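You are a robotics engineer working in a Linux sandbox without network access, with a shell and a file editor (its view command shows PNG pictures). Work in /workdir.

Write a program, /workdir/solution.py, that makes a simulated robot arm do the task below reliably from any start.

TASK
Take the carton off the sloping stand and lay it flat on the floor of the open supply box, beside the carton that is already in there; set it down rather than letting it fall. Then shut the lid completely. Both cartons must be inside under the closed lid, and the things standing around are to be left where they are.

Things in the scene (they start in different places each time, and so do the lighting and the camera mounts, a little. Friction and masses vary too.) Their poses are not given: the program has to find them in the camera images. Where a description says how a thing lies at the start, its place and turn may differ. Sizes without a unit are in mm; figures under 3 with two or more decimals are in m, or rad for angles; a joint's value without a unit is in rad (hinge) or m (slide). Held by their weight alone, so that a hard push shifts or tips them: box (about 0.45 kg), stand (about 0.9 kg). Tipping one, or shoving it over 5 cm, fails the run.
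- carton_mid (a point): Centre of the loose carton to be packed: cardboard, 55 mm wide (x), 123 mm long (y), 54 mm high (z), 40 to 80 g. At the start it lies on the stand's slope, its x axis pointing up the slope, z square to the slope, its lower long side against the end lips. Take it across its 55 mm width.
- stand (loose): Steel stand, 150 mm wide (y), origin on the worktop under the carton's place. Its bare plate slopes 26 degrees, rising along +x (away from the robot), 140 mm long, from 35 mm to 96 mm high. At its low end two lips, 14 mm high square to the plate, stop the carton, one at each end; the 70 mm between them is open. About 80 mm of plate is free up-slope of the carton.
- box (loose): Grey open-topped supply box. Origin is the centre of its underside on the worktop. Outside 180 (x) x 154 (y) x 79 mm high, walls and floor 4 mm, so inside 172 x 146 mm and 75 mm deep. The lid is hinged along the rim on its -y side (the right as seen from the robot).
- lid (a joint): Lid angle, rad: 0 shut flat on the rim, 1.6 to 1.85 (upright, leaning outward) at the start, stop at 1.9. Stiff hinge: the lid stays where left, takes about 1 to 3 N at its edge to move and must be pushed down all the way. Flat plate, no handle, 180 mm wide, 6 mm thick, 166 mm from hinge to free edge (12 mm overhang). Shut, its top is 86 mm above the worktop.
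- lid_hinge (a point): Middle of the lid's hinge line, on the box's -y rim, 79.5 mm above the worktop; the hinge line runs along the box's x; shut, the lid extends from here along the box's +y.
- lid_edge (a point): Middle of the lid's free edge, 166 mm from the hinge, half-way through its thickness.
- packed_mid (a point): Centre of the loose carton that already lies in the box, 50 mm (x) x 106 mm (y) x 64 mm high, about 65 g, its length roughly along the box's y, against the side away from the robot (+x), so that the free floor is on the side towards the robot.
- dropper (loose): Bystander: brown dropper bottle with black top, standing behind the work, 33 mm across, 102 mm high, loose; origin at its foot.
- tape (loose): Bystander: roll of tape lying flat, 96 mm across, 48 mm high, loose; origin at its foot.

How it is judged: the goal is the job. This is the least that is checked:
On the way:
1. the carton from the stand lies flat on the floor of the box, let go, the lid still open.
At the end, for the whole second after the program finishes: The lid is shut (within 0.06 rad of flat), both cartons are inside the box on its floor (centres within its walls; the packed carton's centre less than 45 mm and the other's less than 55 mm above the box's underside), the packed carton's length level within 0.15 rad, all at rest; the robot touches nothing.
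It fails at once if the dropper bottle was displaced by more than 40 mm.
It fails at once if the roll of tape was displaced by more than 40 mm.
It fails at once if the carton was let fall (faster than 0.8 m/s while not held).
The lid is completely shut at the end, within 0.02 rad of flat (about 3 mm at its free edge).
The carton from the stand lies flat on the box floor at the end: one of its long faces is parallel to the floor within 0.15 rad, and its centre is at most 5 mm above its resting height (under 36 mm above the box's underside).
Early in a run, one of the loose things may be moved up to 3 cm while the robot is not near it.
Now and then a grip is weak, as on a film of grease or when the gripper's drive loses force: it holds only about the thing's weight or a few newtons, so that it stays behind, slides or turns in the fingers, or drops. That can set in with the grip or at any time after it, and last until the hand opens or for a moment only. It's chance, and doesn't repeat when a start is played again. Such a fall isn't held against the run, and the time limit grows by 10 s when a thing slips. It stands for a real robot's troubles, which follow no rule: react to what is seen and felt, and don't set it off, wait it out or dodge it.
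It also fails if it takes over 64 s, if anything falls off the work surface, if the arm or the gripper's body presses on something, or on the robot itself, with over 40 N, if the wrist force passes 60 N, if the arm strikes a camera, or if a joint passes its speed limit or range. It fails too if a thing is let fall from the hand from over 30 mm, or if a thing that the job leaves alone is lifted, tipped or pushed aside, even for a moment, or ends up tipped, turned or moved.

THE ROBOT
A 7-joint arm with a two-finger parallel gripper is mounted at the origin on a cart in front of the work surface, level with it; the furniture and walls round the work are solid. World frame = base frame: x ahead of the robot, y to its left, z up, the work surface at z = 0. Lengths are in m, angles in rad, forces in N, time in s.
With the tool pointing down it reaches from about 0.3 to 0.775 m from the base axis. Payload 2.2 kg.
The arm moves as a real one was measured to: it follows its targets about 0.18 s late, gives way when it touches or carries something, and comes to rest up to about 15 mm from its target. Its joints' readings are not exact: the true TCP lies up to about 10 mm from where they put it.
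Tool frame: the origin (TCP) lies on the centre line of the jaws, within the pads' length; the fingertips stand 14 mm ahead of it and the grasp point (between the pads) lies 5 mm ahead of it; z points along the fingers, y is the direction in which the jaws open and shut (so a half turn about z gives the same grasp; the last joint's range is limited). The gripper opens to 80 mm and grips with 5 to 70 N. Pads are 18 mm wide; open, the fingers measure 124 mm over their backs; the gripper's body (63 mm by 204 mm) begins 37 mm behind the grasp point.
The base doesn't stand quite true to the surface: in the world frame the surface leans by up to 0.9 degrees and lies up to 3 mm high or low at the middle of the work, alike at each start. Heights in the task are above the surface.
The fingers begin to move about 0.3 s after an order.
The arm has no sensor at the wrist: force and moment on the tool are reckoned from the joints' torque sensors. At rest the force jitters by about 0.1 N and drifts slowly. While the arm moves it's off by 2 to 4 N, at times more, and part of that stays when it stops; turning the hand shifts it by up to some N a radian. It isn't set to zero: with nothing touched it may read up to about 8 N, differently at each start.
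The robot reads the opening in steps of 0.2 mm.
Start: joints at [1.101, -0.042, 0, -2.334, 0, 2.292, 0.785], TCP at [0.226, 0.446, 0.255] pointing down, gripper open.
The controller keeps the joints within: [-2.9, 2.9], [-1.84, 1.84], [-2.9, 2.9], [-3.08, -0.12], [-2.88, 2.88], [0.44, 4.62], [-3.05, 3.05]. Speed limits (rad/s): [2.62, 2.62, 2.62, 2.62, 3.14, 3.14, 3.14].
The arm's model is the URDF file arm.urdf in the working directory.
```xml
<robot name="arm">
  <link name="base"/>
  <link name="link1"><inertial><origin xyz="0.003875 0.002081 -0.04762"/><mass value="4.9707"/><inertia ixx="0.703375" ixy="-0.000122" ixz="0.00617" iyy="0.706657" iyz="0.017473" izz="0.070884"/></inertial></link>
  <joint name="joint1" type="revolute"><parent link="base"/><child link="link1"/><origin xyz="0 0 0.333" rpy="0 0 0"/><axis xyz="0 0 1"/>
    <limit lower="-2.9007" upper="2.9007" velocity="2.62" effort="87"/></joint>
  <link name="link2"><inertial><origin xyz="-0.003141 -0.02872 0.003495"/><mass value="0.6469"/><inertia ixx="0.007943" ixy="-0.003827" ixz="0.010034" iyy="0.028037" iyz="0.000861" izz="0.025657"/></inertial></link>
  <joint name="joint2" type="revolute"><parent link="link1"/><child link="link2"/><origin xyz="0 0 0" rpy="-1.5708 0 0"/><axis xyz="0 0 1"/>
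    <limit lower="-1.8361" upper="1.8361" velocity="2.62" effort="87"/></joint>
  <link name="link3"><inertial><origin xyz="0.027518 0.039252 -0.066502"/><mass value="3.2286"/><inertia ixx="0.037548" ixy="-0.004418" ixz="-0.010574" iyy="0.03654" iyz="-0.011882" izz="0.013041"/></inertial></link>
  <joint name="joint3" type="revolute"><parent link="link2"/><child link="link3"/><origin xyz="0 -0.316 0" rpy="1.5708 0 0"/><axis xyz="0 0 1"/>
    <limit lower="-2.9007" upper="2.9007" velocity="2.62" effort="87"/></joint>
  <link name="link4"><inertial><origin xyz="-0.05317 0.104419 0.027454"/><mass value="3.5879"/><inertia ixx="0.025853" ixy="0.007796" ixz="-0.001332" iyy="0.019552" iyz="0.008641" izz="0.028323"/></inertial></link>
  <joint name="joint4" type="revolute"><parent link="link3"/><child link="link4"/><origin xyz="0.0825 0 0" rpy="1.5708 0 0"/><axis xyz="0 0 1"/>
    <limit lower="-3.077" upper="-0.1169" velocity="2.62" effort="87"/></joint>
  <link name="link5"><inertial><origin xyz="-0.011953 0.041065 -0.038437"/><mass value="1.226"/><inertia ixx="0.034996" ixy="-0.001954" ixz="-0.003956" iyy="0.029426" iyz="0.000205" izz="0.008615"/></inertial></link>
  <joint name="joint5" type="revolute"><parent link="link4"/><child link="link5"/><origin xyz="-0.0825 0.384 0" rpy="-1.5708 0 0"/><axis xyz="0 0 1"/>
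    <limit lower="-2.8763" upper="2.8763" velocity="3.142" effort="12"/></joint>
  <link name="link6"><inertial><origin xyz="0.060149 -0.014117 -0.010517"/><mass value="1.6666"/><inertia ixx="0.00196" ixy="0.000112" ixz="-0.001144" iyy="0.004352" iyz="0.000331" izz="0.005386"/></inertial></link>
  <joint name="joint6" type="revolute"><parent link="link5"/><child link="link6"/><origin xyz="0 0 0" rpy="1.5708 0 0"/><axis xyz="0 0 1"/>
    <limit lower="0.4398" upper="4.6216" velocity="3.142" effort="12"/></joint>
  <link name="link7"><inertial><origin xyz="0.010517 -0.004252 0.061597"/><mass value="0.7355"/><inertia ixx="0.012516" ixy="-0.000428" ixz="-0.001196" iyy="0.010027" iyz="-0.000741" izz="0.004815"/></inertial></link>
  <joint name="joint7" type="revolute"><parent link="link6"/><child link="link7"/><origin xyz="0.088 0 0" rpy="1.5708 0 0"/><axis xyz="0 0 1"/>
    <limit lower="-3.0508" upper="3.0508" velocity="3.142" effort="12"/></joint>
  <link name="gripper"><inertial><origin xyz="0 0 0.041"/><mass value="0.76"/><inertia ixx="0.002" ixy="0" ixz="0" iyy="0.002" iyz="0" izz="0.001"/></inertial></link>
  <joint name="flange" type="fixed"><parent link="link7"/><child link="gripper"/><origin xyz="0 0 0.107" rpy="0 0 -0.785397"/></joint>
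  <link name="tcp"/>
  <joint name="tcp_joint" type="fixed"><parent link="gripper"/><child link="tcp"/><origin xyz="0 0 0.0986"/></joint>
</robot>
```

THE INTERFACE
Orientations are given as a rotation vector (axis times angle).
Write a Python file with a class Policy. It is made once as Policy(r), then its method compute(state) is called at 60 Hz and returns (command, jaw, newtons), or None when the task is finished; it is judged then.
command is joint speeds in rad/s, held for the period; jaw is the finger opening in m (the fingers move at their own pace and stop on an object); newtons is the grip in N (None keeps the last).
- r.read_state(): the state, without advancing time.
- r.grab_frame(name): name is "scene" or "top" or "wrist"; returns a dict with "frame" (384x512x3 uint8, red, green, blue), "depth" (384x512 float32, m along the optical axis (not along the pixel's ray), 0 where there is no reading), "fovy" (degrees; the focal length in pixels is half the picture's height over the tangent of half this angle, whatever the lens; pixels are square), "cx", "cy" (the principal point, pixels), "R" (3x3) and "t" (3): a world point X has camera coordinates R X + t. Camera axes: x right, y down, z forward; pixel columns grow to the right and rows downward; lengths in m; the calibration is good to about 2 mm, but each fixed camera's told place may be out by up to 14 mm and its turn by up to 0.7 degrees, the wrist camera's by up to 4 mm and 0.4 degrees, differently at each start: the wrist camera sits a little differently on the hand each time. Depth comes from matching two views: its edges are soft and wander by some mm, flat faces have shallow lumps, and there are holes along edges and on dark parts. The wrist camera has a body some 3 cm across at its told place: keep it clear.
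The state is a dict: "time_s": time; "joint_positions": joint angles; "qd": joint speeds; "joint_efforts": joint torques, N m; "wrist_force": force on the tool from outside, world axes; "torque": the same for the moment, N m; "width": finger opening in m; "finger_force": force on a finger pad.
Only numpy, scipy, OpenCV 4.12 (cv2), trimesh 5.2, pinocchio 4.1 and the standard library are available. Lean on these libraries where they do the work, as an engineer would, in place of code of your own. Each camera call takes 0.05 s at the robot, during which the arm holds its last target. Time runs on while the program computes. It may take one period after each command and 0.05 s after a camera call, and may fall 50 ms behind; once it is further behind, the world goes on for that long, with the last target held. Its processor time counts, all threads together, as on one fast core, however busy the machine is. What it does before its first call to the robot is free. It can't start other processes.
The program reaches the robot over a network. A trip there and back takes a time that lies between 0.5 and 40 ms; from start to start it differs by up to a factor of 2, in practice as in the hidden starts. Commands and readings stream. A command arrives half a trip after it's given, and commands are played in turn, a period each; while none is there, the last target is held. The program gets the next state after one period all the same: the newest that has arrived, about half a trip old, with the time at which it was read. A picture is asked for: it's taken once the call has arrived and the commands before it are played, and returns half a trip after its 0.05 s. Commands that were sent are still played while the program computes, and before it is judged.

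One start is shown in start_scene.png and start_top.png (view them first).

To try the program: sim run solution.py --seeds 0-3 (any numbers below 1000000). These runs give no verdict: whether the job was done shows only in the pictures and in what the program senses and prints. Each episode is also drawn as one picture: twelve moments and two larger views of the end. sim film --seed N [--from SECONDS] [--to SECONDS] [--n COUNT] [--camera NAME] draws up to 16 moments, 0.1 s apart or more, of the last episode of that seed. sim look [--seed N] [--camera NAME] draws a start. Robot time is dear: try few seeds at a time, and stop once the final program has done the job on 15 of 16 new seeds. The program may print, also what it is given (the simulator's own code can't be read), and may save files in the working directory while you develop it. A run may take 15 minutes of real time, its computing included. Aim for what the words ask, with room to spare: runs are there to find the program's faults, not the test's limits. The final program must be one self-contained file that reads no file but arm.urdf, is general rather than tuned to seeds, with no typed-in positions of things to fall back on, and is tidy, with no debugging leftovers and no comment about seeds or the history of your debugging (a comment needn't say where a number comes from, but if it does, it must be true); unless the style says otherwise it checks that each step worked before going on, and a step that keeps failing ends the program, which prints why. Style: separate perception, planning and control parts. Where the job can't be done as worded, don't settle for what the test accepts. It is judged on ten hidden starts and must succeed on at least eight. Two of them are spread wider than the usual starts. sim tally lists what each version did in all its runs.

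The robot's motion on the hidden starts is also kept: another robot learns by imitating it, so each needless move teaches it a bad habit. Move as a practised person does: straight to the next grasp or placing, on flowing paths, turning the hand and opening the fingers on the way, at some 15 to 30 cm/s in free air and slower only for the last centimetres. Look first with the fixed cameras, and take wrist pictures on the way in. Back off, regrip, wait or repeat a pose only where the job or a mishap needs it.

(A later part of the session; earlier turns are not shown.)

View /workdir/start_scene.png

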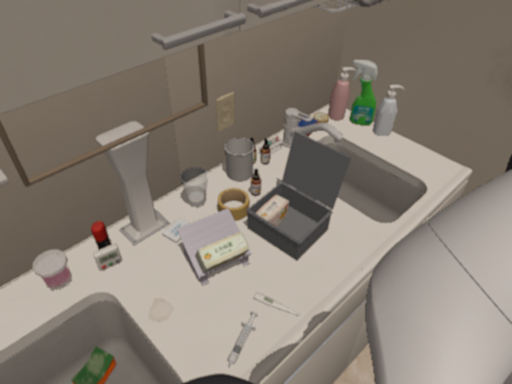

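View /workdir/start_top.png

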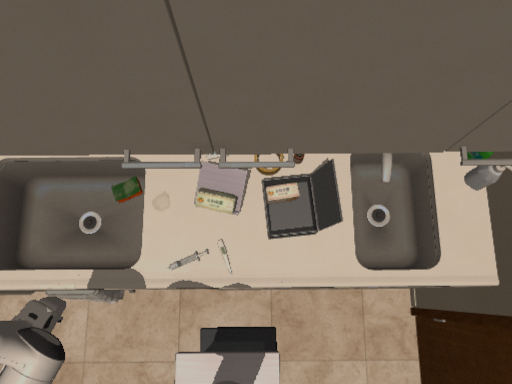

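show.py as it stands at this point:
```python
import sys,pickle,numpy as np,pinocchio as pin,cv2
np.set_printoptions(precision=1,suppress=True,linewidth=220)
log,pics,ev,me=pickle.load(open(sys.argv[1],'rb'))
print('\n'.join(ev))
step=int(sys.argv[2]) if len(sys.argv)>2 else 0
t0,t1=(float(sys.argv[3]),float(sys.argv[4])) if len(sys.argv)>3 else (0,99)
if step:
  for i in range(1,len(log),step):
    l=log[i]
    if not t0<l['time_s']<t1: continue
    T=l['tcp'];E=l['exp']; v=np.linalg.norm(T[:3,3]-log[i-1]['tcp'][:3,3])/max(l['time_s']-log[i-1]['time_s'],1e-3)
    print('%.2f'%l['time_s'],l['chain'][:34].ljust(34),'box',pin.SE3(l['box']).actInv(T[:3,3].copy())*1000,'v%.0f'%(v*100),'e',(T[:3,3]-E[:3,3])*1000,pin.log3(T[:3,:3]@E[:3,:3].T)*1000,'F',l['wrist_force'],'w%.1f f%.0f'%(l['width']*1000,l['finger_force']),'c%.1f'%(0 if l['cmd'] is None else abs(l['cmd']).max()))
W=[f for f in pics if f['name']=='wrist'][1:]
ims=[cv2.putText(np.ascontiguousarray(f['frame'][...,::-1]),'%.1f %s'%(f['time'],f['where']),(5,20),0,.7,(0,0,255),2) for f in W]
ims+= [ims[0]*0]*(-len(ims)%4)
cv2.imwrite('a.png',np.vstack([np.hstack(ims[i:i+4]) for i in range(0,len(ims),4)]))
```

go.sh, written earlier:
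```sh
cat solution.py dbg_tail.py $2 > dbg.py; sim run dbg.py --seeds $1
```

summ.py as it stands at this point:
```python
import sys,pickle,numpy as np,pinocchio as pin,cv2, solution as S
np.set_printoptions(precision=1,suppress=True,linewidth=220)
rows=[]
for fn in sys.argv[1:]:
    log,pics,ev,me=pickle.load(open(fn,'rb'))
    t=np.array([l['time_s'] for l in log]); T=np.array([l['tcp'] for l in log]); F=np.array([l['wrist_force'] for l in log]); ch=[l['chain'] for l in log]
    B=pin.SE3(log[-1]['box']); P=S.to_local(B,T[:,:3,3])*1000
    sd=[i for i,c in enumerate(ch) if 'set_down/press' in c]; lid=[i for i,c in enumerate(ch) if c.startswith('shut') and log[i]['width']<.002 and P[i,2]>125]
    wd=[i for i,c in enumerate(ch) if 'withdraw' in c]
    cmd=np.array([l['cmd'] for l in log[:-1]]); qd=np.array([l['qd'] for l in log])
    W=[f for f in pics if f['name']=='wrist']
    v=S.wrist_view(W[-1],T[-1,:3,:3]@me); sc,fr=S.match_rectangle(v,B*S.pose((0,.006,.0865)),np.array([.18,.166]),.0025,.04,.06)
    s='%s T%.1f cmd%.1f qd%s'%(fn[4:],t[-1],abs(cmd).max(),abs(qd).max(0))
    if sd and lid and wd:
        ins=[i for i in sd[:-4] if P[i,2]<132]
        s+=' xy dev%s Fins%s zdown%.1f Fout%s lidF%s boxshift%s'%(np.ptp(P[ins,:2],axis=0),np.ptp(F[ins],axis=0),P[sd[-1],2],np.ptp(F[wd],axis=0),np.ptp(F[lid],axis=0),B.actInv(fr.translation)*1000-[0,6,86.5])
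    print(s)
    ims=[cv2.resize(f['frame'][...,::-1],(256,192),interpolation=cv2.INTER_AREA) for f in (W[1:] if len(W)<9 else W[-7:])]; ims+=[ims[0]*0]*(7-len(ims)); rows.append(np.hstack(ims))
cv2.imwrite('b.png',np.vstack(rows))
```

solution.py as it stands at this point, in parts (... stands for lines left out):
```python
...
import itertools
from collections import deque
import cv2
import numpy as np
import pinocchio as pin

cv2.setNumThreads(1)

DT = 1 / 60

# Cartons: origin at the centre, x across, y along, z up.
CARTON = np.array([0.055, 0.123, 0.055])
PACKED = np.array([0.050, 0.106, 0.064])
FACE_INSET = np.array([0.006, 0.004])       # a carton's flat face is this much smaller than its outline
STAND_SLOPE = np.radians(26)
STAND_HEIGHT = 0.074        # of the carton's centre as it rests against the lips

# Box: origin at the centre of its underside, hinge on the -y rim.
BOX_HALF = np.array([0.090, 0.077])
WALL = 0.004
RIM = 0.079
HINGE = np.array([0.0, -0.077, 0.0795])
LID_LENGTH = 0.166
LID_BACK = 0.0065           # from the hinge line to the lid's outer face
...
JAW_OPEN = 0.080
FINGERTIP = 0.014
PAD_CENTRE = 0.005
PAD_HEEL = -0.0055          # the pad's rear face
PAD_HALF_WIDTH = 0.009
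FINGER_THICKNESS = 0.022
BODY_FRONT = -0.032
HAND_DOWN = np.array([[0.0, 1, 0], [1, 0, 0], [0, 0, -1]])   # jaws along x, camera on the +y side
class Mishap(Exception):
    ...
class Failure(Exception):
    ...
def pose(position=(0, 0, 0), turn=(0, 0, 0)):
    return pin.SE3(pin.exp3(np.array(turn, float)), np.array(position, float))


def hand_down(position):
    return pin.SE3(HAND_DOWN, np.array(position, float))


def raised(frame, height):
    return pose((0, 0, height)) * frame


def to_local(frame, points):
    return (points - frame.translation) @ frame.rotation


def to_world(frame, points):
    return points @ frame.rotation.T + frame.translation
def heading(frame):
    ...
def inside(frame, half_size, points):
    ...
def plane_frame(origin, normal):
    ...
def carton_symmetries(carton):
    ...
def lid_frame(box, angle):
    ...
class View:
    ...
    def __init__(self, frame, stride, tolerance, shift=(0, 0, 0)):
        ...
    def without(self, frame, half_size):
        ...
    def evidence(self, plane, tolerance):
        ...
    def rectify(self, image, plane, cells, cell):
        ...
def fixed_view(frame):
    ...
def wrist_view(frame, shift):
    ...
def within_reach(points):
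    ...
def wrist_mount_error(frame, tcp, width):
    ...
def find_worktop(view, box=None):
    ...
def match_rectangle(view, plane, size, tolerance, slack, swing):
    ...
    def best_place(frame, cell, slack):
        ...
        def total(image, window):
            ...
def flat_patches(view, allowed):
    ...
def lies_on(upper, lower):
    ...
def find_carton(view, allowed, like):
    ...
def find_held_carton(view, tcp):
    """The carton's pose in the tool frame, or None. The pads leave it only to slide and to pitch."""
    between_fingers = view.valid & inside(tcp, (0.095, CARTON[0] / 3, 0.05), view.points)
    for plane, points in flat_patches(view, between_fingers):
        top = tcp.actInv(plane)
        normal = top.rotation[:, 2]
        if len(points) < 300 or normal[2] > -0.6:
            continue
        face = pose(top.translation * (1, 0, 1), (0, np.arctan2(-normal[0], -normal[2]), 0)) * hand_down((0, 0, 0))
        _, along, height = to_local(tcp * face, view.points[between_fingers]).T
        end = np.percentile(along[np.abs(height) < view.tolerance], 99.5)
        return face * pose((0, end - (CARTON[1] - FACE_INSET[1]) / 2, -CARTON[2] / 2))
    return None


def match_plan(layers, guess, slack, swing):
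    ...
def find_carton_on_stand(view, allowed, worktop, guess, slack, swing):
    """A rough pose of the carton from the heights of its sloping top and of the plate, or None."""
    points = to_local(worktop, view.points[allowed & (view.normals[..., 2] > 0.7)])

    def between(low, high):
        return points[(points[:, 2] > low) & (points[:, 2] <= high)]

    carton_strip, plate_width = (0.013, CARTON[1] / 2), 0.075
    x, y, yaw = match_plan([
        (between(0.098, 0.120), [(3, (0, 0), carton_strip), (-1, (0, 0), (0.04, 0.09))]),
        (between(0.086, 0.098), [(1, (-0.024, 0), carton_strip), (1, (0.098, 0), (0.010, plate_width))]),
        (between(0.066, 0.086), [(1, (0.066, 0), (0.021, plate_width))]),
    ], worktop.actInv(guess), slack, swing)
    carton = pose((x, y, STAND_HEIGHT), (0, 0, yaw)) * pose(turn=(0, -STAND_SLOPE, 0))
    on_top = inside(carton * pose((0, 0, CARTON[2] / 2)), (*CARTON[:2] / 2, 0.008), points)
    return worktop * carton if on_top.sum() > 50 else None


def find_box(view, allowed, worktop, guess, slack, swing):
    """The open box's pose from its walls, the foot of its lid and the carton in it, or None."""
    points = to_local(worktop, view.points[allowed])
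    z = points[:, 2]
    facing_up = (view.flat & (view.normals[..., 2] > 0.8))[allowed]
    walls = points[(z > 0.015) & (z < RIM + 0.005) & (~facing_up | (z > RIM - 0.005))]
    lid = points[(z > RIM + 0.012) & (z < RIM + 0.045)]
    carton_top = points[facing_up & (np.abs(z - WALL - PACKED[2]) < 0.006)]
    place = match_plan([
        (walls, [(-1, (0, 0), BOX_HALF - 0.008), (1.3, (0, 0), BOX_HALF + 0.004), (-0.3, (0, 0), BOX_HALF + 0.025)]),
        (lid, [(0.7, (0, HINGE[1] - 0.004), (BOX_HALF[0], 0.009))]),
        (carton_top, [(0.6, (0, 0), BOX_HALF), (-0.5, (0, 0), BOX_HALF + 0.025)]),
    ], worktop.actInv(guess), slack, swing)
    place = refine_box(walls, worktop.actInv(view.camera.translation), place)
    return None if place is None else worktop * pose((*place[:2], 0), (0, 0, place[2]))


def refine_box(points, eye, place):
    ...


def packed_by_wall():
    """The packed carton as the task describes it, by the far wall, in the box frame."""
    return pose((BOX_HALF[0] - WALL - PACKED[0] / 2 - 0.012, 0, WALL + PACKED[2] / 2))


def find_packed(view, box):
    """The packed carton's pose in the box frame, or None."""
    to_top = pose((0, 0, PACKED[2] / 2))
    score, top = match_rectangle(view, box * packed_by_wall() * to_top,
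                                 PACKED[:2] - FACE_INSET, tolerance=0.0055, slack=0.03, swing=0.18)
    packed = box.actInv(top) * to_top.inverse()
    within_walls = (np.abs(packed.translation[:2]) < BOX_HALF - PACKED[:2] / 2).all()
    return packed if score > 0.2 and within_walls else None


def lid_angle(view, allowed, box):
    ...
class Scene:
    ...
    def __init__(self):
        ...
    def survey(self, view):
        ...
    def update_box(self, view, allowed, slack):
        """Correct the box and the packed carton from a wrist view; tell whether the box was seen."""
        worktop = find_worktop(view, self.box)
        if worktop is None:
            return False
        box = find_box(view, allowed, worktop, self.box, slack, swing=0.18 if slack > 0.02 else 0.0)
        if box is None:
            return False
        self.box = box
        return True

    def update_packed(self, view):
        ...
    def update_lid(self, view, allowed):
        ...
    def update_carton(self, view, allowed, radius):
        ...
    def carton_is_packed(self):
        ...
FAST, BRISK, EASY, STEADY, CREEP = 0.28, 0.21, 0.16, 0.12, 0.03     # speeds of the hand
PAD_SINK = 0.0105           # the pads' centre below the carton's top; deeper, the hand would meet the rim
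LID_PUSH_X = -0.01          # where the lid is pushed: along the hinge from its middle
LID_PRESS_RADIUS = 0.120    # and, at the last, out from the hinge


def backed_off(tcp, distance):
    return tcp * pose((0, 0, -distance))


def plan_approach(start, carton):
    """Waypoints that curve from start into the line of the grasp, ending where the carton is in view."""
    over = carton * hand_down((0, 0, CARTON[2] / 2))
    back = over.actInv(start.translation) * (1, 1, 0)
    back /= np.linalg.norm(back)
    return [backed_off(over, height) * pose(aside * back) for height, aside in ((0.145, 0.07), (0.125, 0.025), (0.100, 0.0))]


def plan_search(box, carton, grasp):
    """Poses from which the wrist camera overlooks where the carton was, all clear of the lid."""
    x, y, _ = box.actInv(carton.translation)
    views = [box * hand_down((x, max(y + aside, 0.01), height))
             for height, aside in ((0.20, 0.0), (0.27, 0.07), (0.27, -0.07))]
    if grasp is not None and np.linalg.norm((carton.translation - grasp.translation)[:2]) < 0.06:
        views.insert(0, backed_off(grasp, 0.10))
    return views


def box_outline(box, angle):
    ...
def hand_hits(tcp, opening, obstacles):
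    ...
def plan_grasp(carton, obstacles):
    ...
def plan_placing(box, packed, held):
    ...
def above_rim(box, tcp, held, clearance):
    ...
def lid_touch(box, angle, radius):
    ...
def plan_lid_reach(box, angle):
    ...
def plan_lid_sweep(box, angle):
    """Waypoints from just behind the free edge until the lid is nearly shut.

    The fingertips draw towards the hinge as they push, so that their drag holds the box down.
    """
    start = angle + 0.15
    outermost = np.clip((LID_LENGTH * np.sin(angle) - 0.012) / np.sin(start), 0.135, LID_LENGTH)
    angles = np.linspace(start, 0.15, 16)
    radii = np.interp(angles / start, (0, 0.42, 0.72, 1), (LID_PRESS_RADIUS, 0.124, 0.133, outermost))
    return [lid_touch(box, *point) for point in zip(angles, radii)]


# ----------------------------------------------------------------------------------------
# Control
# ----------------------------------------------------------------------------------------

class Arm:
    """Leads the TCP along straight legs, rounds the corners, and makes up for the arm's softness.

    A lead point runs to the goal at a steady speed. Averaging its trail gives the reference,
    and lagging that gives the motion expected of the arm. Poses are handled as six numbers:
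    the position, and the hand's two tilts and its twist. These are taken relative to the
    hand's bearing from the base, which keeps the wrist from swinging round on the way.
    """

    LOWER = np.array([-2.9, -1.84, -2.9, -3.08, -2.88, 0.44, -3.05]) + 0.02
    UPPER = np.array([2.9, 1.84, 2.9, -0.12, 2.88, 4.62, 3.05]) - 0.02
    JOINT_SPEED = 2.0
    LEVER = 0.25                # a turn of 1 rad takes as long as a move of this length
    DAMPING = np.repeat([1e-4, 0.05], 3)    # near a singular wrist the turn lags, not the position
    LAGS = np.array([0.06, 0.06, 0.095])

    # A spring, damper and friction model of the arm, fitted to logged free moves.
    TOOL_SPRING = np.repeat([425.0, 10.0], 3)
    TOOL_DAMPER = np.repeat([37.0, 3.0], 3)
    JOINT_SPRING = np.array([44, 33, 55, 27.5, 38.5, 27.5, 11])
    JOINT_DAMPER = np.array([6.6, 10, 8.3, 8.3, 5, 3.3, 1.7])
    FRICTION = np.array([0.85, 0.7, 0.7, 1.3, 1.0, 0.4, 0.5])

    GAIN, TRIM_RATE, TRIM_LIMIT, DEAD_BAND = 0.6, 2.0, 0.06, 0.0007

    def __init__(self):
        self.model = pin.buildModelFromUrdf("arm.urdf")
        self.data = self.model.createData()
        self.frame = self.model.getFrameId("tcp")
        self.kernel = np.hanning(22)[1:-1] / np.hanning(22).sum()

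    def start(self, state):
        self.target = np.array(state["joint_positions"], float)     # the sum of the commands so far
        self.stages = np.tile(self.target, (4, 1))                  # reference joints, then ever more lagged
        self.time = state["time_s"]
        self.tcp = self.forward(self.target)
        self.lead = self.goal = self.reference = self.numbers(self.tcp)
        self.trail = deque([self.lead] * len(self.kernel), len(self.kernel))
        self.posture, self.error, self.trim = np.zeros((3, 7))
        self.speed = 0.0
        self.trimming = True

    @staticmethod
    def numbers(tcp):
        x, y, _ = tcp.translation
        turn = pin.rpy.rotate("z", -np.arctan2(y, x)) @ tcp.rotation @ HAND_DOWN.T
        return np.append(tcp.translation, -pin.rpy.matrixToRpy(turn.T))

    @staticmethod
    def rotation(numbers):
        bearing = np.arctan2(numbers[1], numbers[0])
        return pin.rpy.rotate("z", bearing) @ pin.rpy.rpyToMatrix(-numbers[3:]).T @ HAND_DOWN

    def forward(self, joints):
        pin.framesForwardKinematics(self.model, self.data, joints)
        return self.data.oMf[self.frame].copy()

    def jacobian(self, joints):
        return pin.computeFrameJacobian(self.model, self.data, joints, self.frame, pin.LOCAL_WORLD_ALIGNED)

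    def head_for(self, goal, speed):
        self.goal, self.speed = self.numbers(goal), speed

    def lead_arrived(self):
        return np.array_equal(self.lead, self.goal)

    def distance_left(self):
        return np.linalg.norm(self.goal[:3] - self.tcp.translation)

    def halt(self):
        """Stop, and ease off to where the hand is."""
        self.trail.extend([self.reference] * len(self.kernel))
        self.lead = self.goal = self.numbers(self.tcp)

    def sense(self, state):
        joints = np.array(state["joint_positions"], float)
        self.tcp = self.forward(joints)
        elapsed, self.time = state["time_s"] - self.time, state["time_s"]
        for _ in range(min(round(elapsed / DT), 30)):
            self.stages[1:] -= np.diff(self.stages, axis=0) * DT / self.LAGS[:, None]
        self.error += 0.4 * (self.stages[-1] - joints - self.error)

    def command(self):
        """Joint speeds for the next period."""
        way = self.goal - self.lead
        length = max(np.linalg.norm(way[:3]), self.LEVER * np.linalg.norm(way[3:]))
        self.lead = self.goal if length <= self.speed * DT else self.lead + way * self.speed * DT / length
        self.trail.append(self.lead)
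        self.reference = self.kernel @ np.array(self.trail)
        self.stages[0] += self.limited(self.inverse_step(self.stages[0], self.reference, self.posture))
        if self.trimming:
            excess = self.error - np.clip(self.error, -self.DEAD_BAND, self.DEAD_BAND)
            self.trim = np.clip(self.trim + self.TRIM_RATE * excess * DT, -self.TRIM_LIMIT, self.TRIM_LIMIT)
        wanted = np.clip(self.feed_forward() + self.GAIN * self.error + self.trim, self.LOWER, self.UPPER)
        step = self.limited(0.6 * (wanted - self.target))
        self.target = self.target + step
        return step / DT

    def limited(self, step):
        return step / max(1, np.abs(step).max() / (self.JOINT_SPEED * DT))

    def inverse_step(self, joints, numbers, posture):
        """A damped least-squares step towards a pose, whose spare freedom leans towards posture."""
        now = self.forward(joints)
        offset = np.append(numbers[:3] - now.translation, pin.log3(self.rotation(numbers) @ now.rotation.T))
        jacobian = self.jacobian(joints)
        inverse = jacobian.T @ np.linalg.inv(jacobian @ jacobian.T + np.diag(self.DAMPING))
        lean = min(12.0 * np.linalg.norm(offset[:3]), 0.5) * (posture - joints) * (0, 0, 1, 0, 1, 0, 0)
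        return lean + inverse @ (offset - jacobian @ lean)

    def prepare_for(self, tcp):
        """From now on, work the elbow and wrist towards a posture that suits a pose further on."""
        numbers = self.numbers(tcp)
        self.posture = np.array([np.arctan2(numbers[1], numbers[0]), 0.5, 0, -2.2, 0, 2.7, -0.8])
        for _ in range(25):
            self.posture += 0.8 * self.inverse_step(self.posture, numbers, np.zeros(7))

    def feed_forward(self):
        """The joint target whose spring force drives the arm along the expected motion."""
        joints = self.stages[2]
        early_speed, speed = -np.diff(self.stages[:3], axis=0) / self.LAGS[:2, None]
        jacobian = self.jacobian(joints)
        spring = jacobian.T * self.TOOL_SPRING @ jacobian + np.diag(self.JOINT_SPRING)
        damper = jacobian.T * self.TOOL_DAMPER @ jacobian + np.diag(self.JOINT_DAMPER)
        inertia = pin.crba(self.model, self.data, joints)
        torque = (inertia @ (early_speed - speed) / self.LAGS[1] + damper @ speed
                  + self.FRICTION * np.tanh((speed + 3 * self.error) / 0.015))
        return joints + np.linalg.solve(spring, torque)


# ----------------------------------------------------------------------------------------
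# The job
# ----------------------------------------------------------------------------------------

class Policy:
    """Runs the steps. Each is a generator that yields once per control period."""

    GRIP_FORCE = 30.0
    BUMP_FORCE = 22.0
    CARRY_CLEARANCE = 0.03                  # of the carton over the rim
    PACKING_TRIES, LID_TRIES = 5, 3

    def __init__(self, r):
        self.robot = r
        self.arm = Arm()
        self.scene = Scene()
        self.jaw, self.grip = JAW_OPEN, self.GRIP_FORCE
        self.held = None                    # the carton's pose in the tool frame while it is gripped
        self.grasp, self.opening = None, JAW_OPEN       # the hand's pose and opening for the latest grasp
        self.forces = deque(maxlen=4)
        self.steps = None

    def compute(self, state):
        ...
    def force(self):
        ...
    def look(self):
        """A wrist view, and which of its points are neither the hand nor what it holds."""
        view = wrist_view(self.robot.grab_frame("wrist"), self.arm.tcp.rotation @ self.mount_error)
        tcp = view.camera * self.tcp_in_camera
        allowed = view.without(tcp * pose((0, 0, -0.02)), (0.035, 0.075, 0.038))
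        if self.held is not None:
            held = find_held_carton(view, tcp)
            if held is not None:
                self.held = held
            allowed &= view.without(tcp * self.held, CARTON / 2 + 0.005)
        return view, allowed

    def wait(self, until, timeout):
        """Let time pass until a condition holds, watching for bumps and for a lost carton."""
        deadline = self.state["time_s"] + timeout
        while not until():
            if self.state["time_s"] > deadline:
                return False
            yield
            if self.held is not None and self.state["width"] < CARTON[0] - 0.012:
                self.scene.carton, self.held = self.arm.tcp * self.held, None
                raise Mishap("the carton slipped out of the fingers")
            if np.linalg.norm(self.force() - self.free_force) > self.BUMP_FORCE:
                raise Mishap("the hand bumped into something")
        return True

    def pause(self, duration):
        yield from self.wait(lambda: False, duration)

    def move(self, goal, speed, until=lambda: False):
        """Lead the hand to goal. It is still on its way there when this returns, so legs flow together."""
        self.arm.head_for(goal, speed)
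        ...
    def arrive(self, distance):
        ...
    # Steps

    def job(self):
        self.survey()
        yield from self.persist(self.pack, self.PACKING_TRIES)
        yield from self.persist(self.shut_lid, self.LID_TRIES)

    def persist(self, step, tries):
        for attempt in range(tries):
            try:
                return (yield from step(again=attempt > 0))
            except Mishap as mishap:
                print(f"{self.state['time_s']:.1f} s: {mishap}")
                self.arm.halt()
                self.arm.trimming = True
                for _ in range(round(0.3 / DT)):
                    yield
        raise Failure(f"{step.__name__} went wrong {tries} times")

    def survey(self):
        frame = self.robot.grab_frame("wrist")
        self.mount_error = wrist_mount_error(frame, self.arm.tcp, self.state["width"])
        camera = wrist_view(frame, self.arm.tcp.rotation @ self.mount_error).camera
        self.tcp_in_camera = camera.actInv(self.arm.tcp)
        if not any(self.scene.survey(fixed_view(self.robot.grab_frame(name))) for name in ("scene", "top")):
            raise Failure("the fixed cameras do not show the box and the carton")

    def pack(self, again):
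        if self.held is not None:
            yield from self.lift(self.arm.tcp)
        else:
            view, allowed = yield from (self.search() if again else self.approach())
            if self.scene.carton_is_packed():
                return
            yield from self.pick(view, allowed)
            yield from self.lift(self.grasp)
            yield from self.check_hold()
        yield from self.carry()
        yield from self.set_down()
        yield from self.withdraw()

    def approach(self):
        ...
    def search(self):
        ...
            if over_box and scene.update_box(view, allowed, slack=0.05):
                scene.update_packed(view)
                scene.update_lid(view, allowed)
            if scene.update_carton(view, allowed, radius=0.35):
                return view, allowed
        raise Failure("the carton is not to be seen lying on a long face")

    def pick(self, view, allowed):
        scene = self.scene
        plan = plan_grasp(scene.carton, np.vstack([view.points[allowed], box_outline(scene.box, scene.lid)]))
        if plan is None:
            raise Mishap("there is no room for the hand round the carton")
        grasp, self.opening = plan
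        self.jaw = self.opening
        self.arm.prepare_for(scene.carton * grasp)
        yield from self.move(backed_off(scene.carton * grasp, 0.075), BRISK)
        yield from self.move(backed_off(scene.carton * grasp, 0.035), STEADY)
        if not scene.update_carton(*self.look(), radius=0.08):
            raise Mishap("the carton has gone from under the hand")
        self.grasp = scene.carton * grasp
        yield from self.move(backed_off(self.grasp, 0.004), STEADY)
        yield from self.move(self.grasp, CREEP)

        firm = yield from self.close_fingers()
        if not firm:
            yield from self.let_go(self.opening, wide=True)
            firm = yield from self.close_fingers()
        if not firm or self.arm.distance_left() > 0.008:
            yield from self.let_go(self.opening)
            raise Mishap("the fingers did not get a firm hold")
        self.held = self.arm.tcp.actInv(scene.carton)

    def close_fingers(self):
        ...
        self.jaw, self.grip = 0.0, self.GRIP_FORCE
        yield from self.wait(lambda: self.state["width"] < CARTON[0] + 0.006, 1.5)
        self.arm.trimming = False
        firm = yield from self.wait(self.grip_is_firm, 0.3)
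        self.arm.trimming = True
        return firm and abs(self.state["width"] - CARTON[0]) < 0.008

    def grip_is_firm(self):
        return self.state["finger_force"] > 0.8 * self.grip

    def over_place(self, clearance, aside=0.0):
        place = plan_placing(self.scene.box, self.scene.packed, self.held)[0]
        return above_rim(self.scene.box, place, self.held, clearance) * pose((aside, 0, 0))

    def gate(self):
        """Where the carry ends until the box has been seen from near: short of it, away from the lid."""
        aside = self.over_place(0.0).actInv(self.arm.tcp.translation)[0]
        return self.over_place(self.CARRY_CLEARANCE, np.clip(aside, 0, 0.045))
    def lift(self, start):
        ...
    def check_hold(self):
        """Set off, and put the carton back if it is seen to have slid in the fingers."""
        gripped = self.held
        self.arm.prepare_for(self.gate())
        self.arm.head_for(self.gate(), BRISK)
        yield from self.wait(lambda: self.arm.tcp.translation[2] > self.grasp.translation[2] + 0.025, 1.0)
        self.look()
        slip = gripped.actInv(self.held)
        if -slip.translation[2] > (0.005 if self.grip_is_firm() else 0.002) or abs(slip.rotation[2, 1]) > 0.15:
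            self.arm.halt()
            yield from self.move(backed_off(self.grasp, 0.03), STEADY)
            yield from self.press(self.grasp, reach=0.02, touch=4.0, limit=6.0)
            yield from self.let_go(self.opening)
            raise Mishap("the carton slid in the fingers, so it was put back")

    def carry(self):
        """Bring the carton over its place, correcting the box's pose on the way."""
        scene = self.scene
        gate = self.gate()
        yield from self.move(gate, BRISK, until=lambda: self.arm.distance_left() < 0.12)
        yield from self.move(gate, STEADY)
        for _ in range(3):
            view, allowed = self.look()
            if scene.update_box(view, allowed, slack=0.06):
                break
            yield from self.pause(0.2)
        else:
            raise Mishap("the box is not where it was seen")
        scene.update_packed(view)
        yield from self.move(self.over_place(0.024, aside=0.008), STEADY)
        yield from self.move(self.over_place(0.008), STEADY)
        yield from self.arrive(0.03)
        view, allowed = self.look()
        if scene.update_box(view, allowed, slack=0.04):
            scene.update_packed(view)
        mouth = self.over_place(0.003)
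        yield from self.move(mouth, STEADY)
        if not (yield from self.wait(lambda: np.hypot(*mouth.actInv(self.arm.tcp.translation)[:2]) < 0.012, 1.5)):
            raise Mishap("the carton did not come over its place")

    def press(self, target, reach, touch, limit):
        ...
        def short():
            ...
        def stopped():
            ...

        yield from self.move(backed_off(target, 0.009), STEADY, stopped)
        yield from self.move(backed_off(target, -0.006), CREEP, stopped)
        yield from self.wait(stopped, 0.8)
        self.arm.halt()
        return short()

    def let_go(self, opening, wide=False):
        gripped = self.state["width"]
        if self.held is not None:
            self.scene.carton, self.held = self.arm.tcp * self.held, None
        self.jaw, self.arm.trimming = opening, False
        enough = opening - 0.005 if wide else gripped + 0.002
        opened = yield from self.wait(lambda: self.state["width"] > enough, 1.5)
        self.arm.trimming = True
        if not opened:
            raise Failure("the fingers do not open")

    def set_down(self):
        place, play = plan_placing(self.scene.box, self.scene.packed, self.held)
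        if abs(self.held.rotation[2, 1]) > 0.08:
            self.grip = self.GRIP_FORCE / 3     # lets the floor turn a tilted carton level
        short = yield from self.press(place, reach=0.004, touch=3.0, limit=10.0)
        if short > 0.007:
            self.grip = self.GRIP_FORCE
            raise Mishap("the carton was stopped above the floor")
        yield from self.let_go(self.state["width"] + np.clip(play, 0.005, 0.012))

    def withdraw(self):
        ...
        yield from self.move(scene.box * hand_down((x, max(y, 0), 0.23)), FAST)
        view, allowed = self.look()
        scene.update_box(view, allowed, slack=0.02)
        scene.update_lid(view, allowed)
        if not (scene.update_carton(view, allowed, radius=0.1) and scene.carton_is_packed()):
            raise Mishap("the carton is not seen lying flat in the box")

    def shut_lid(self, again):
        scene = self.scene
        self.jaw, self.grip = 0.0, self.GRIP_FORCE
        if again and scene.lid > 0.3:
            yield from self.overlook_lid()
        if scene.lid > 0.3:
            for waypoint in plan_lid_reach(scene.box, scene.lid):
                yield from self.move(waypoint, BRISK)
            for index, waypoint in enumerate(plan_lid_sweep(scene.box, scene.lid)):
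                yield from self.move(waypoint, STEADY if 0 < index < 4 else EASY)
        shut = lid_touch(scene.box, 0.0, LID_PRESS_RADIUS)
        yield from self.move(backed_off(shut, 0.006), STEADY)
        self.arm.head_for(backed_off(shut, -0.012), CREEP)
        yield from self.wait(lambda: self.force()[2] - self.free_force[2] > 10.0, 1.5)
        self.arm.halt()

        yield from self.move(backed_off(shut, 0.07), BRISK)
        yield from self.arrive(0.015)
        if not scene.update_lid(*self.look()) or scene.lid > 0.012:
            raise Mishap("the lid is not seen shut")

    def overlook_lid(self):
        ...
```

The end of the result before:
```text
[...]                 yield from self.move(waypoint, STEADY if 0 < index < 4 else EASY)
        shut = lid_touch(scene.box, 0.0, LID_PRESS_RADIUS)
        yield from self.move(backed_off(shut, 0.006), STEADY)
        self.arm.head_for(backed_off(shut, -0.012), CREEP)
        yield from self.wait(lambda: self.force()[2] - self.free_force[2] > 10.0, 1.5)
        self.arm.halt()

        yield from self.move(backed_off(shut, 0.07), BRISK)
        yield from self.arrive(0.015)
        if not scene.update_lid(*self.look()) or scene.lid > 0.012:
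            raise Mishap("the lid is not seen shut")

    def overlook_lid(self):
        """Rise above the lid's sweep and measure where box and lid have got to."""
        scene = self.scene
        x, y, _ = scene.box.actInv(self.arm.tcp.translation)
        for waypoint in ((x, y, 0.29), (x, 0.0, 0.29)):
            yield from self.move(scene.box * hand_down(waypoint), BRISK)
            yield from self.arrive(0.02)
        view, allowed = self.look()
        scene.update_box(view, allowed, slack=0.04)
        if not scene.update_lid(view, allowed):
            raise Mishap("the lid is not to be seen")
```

```bash
cd /workdir; python - <<'E'
s=open('solution.py').read()
def rep(a,b):
    global s
    assert s.count(a)==1,(a,s.count(a))
    s=s.replace(a,b)
rep("CARTON = np.array([0.055, 0.123, 0.055])\n","CARTON = np.array([0.055, 0.123, 0.055])    # taken as square in section, since any long face may be up\n")
rep("STAND_HEIGHT = 0.074        # of","STAND_HEIGHT = 0.074                        # of")
rep('''def raised(frame, height):
    return pose((0, 0, height)) * frame


''','')
rep('''def plan_approach(''','''def raised(tcp, height):
    return pose((0, 0, height)) * tcp


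def plan_approach(''')
rep('''    return [backed_off(over, height) * pose(aside * back) for height, aside in ((0.145, 0.07), (0.125, 0.025), (0.100, 0.0))]''','''    return [backed_off(over, height) * pose(aside * back)
            for height, aside in ((0.145, 0.07), (0.125, 0.025), (0.100, 0.0))]''')
rep("((0.20, 0.0), (0.27, 0.07), (0.27, -0.07))","((0.21, 0.04), (0.27, 0.11), (0.27, -0.05))")
rep('''    carton_strip, plate_width = (0.013, CARTON[1] / 2), 0.075
''','''    # Each band of height cuts strips from the two slopes, placed here from the carton's centre.
    carton_strip, plate_half = (0.013, CARTON[1] / 2), 0.075
''')
s=s.replace("plate_width","plate_half")
rep('''        (walls, [(-1, (0, 0), BOX_HALF - 0.008), (1.3, (0, 0), BOX_HALF + 0.004), (-0.3, (0, 0), BOX_HALF + 0.025)]),''','''        (walls, [(-1, (0, 0), BOX_HALF - 0.008), (1.3, (0, 0), BOX_HALF + 0.004),
                 (-0.3, (0, 0), BOX_HALF + 0.025)]),''')
rep('''        face = pose(top.translation * (1, 0, 1), (0, np.arctan2(-normal[0], -normal[2]), 0)) * hand_down((0, 0, 0))
''','''        pitch = np.arctan2(-normal[0], -normal[2])
        face = pose(top.translation * (1, 0, 1), (0, pitch, 0)) * hand_down((0, 0, 0))
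''')
rep("Correct the box and the packed carton from a wrist view; tell whether the box was seen.","Correct the box's pose from a wrist view; tell whether it was seen.")
rep('''def find_packed(view, box):''','''def find_packed(view, box):''')
rep('''"""The packed carton as the task describes it, by the far wall, in the box frame."""''','''"""The middle of the search for the packed carton: just off the far wall, in the box frame."""''')
rep("    GRIP_FORCE = 30.0\n","    GRIP_FORCE, TIGHT_GRIP, LOOSE_GRIP = 30.0, 55.0, 10.0\n")
rep("self.grip = self.GRIP_FORCE / 3     # lets","self.grip = self.LOOSE_GRIP     # lets")
rep('''            if self.held is not None and self.state["width"] < CARTON[0] - 0.012:
                self.scene.carton, self.held = self.arm.tcp * self.held, None
                raise Mishap("the carton slipped out of the fingers")
''','''            if self.held is not None:
                self.watch_grip()
''')
rep('''    def pause(self''','''    def watch_grip(self):
        if self.state["width"] < CARTON[0] - 0.012:
            self.scene.carton, self.held = self.arm.tcp * self.held, None
            raise Mishap("the carton slipped out of the fingers")
        if not self.grip_is_firm():
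            self.grip = self.TIGHT_GRIP

    def grip_is_firm(self):
        return self.state["finger_force"] > 0.8 * self.grip

    def pause(self''')
rep('''    def grip_is_firm(self):
        return self.state["finger_force"] > 0.8 * self.grip

    def over_place''','''    def over_place''')
rep("watching for bumps and for a lost carton","watching the grip and watching for bumps")
rep('''        slip = gripped.actInv(self.held)
        if -slip.translation[2] > (0.005 if self.grip_is_firm() else 0.002) or abs(slip.rotation[2, 1]) > 0.15:
''','''        slip = gripped.actInv(self.held)
        allowance = 0.005 if self.grip_is_firm() else 0.002
        if -slip.translation[2] > allowance or abs(slip.rotation[2, 1]) > 0.15:
''')
rep('''        if not (yield from self.wait(lambda: np.hypot(*mouth.actInv(self.arm.tcp.translation)[:2]) < 0.012, 1.5)):
''','''        in_line = yield from self.wait(lambda: inside(mouth, (0.012, 0.012, 0.1), self.arm.tcp.translation), 1.5)
        if not in_line:
''')
rep('''        if again and scene.lid > 0.3:
            yield from self.overlook_lid()
        if scene.lid > 0.3:
            for waypoint in plan_lid_reach(scene.box, scene.lid):
                yield from self.move(waypoint, BRISK)
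''','''        if again and scene.lid > self.NEARLY_SHUT:
            yield from self.overlook_lid()
        untouched = self.force()
        if scene.lid > self.NEARLY_SHUT:
            for waypoint in plan_lid_reach(scene.box, scene.lid):
                yield from self.move(waypoint, BRISK)
            untouched = self.force()
''')
rep("self.force()[2] - self.free_force[2] > 10.0","self.force()[2] - untouched[2] > self.LID_FORCE")
rep("scene.lid > 0.012:","scene.lid > self.SHUT:")
rep("    BUMP_FORCE = 22.0\n","    BUMP_FORCE, LID_FORCE = 22.0, 10.0\n    NEARLY_SHUT, SHUT = 0.3, 0.012          # lid angles\n")
rep("        self.steps = None\n\n    def compute","        self.state = self.steps = self.free_force = None\n        self.mount_error = self.tcp_in_camera = None\n\n    def compute")
rep('''        self.grasp, self.opening = None, JAW_OPEN       # the hand's pose and opening for the latest grasp
''','''        self.grasp = None                   # the hand's pose at the latest grasp
        self.opening = JAW_OPEN             # and its opening on the way there
''')
rep('''    def over_place(self, clearance, aside=0.0):
''','''    def over_place(self, clearance, aside=0.0):
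        """The hand's pose with the carton over its place, clear of the rim, shifted away from the lid."""
''')
rep('''    def let_go(self, opening, wide=False):
''','''    def let_go(self, opening, wide=False):
        """Open the fingers, and wait until they have parted from the carton or, if wide, are open."""
''')
rep('''    def persist(self, step, tries):
''','''    def persist(self, step, tries):
        """Run a step, stopping the arm and starting the step again after each mishap."""
''')
rep('''    def survey(self):
''','''    def survey(self):
        """Calibrate the wrist camera on the fingers, and find the things with a fixed camera."""
''')
rep('''    def pick(self, view, allowed):
''','''    def pick(self, view, allowed):
        """Plan a grasp, correct it from a nearer picture on the way down, and close the fingers."""
''')
rep('''    def shut_lid(self, again):
''','''    def shut_lid(self, again):
        """Reach behind the lid, sweep it down, press it home and see that it is shut."""
''')
open('solution.py','w').write(s)
E
awk 'length>116' solution.py
python - <<'E'
import glob,pickle,re,numpy as np
o=[]
for f in sorted(glob.glob('old/r_*')+glob.glob('d/r_*')):
    ev=pickle.load(open(f,'rb'))[2]
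    g=lambda e,k:np.array(re.search(k+r'\[([^\]]*)\]',e).group(1).split(),float)[:2]
    w=[e for e in ev if ' withdraw ' in e]; p=[e for e in ev if ' pick ' in e]
    if w: o.append(np.round((g(w[0],' B')-g(ev[0],' B'))-(g(p[0],' C')-g(ev[0],' C'))).astype(int).tolist())
print('box minus carton correction',o)
E
cat > inj3.py <<'E'

_Q=Policy
class Policy(_Q):
    """Test only: fakes readings so that every retry branch runs once."""
    done=set()
    def compute(s,st):
        st=dict(st); c=s.chain() if s.steps else ''
        if 'close_fingers' in c and 'a' not in s.done: st['finger_force']*=.3
        if 'pick/let_go' in c: s.done.add('a')
        if s.steps and s.scene.box is not None:
            p=s.scene.box.actInv(s.arm.tcp.translation)
            if 'set_down/press' in c and p[2]<.1 and 'c' not in s.done: st['wrist_force']=st['wrist_force']+[0,0,15]
            if c=='' and s.held is not None: s.done.add('c')
            if 'shut_lid' in c and p[2]<.215 and -.04<p[1]<0 and st['width']<.005 and 'd' not in s.done: st['wrist_force']=st['wrist_force']+[0,-30,0]; s.seen=1
            if c=='' and hasattr(s,'seen'): s.done.add('d')
        return _Q.compute(s,st)
    def check_hold(s):
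        if 'b' not in s.done: s.done.add('b'); s.held=s.held*pose((0,0,.008))
        yield from _Q.check_hold(s)
E
cat > inj4.py <<'E'

_Q=Policy
class Policy(_Q):
    """Test only: as if box and stand had both been moved 3 cm after the survey."""
    def survey(s):
        _Q.survey(s); rng=np.random.default_rng(int(abs(s.mount_error[0])*1e7)); a,b=rng.uniform(0,6.28,2)
        da,db=(.03*np.array([np.cos(x),np.sin(x),0]) for x in (a,b)); print('prior off: box',da*1000,'carton',db*1000)
        s.scene.box=pose(da)*s.scene.box*pose(turn=(0,0,rng.uniform(-.1,.1))); s.scene.carton=pose(db)*s.scene.carton
E
mv d/r_* old/; bash go.sh 22 inj3.py; python show.py d/r_* | cut -c1-60,200-260; cp a.png c.png;  mv d/r_* old/; bash go.sh 23-28 inj4.py | grep -v drawn; python summ.py d/r_*
```

View /workdir/b.png

```text
box minus carton correction [[-1, -9], [2, -12], [4, -25], [-2, 3], [-9, -19], [5, -19], [5, -3], [-3, -18], [0, -3], [-6, 4], [-1, -14], [-3, -16], [-4, -17], [2, 1], [1, 1], [-1, -10], [2, -14], [0, -6], [-6, -16], [3, -23], [-1, -14], [2, -15]]
seed 22: ran (25.01 s, 0.33 s of it while the program computed)
  peaks (forces smoothed over 0.04 s; joint_speed as a share of its limit): {'wrist_N': 15.12, 'joint_speed': 0.46}
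  printed:
    6.6 s: the carton slid in the fingers, so it was put back
    12.9 s: the carton was stopped above the floor
    18.8 s: the hand bumped into something
    d/r_19646_2255.pkl mount [ 0.9 -0.3 -1.4] lid -0.0038739998888374302
seed 22 drawn, picture: /workdir/pics/film_34_22.png
1 run
0.00 survey cpu327 tcp[226.5 446.1 255.5] C[591.9  78.5  74.
2.02 approach cpu83 tcp[487.3 129.9 209.4] C[613.6  81.5  83
2.59 pick cpu27 tcp[562.4  78.5 171.4] C[614.5  77.6  83.9][
5.62 check_hold cpu13 tcp[596.8  74.  129.4] C[614.5  77.6  0.  1570.8]
7.55 search cpu44 tcp[564.   71.9 175.6] C[606.9  75.8  87. 
8.43 pick cpu29 tcp[597.   74.3 178.9] C[610.4  73.4  85.7][
10.04 check_hold cpu17 tcp[608.1  73.7 132.8] C[610.4  73.4    -0.  1570.8]
11.37 carry cpu29 tcp[ 536.  -133.3  168. ] C[610.4  73.4  8 -0.  1570.8]
12.07 carry cpu47 tcp[ 532.3 -204.9  165.1] C[610.4  73.4  8.  1570.8]
13.62 carry cpu30 tcp[ 539.5 -230.7  111.5] C[610.4  73.4  82   -0.  1570.8]
13.93 carry cpu33 tcp[ 538.3 -229.6  156.3] C[610.4  73.4  8 -0.  1570.8]
16.39 withdraw cpu32 tcp[ 535.4 -230.5  147.1] C[ 536.5 -231
19.85 overlook_lid cpu43 tcp[ 557.6 -241.4  291.6] C[ 536.5 
23.40 shut_lid cpu41 tcp[ 552.8 -196.8  164.7] C[ 536.5 -231
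seed 23: ran (14.97 s, 0.47 s of it while the program computed)
  peaks (forces smoothed over 0.04 s; joint_speed as a share of its limit): {'wrist_N': 8.9, 'joint_speed': 0.29}
  printed:
    prior off: box [-28.1  10.5   0. ] carton [-28.5   9.4   0. ]
    d/r_19692_2289.pkl mount [-0.2 -0.2  3.2] lid -0.005539959528547446
seed 24: ran (14.45 s, 0.27 s of it while the program computed)
  peaks (forces smoothed over 0.04 s; joint_speed as a share of its limit): {'wrist_N': 10.45, 'joint_speed': 0.3}
  printed:
    prior off: box [ 24.4 -17.5   0. ] carton [21.6 20.8  0. ]
    d/r_19692_2286.pkl mount [-3.3  2.8 -2.1] lid -0.00178869593031461
seed 25: ran (15.1 s, 0.28 s of it while the program computed)
  peaks (forces smoothed over 0.04 s; joint_speed as a share of its limit): {'wrist_N': 12.05, 'joint_speed': 0.31}
  printed:
    prior off: box [  7.2 -29.1   0. ] carton [  1.6 -30.    0. ]
    d/r_19692_2287.pkl mount [1.1 2.5 0.5] lid -0.0054095301419313305
seed 26: ran (14.84 s, 0.19 s of it while the program computed)
  peaks (forces smoothed over 0.04 s; joint_speed as a share of its limit): {'wrist_N': 13.25, 'joint_speed': 0.4}
  printed:
    prior off: box [-22.1  20.3   0. ] carton [ 24. -18.   0.]
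    d/r_19693_2291.pkl mount [2.7 0.9 0.5] lid -0.0001834555668933785
seed 27: ran (15.12 s)
  peaks (forces smoothed over 0.04 s; joint_speed as a share of its limit): {'wrist_N': 11.91, 'joint_speed': 0.27}
  printed:
    prior off: box [25.2 16.2  0. ] carton [  7.3 -29.1   0. ]
    d/r_19715_2320.pkl mount [-0.7 -1.8 -1.5] lid -0.005237927968155899
seed 28: ran (13.98 s)
  peaks (forces smoothed over 0.04 s; joint_speed as a share of its limit): {'wrist_N': 8.76, 'joint_speed': 0.36}
  printed:
    prior off: box [  6.2 -29.4   0. ] carton [-1.1 30.   0. ]
    d/r_19713_2323.pkl mount [-1.9  2.1 -2. ] lid -0.002524267431864173
6 run
19692_2286.pkl T13.0 cmd2.0 qd[0.5 0.7 0.5 0.4 0.8 0.8 1. ] xy dev[2.2 1.7] Fins[1.9 2.1 1.7] zdown58.7 Fout[1.7 2.1 3.1] lidF[3.3 5.7 6.6] boxshift[-0.5  0.   0. ]
19692_2287.pkl T13.6 cmd2.0 qd[0.8 0.6 0.3 0.8 0.9 0.9 0.9] xy dev[1.2 1.9] Fins[1.9 1.7 2.3] zdown58.7 Fout[1.9 1.5 3.5] lidF[3.8 4.5 5.6] boxshift[ 1.5 -1.   0. ]
19692_2289.pkl T13.5 cmd2.0 qd[0.4 0.6 0.6 0.5 0.8 0.7 0.9] xy dev[1.5 1.7] Fins[1.8 1.4 2. ] zdown57.6 Fout[1.2 1.1 4.6] lidF[2.8 5.1 5.5] boxshift[ 0.5 -0.6 -0. ]
19693_2291.pkl T13.5 cmd1.6 qd[0.7 0.6 0.6 0.6 0.8 0.8 1.3] xy dev[2.3 0.4] Fins[1.7 2.4 2.1] zdown59.7 Fout[1.7 2.  3.5] lidF[3.1 3.8 5. ] boxshift[-0.  0.  0.]
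19713_2323.pkl T12.6 cmd1.8 qd[0.9 0.6 0.8 0.7 1.  0.7 0.9] xy dev[1.3 2.1] Fins[1.5 1.2 2.5] zdown57.9 Fout[1.6 1.6 4.5] lidF[2.4 3.9 5.5] boxshift[ 1.  -0.2 -0. ]
19715_2320.pkl T13.8 cmd1.8 qd[0.6 0.6 0.3 0.4 0.7 0.7 0.8] xy dev[1.4 1.8] Fins[1.8 1.6 2.1] zdown58.8 Fout[1.8 2.1 4.3] lidF[2.4 4.6 6.2] boxshift[ 0.5 -1.  -0. ]
```

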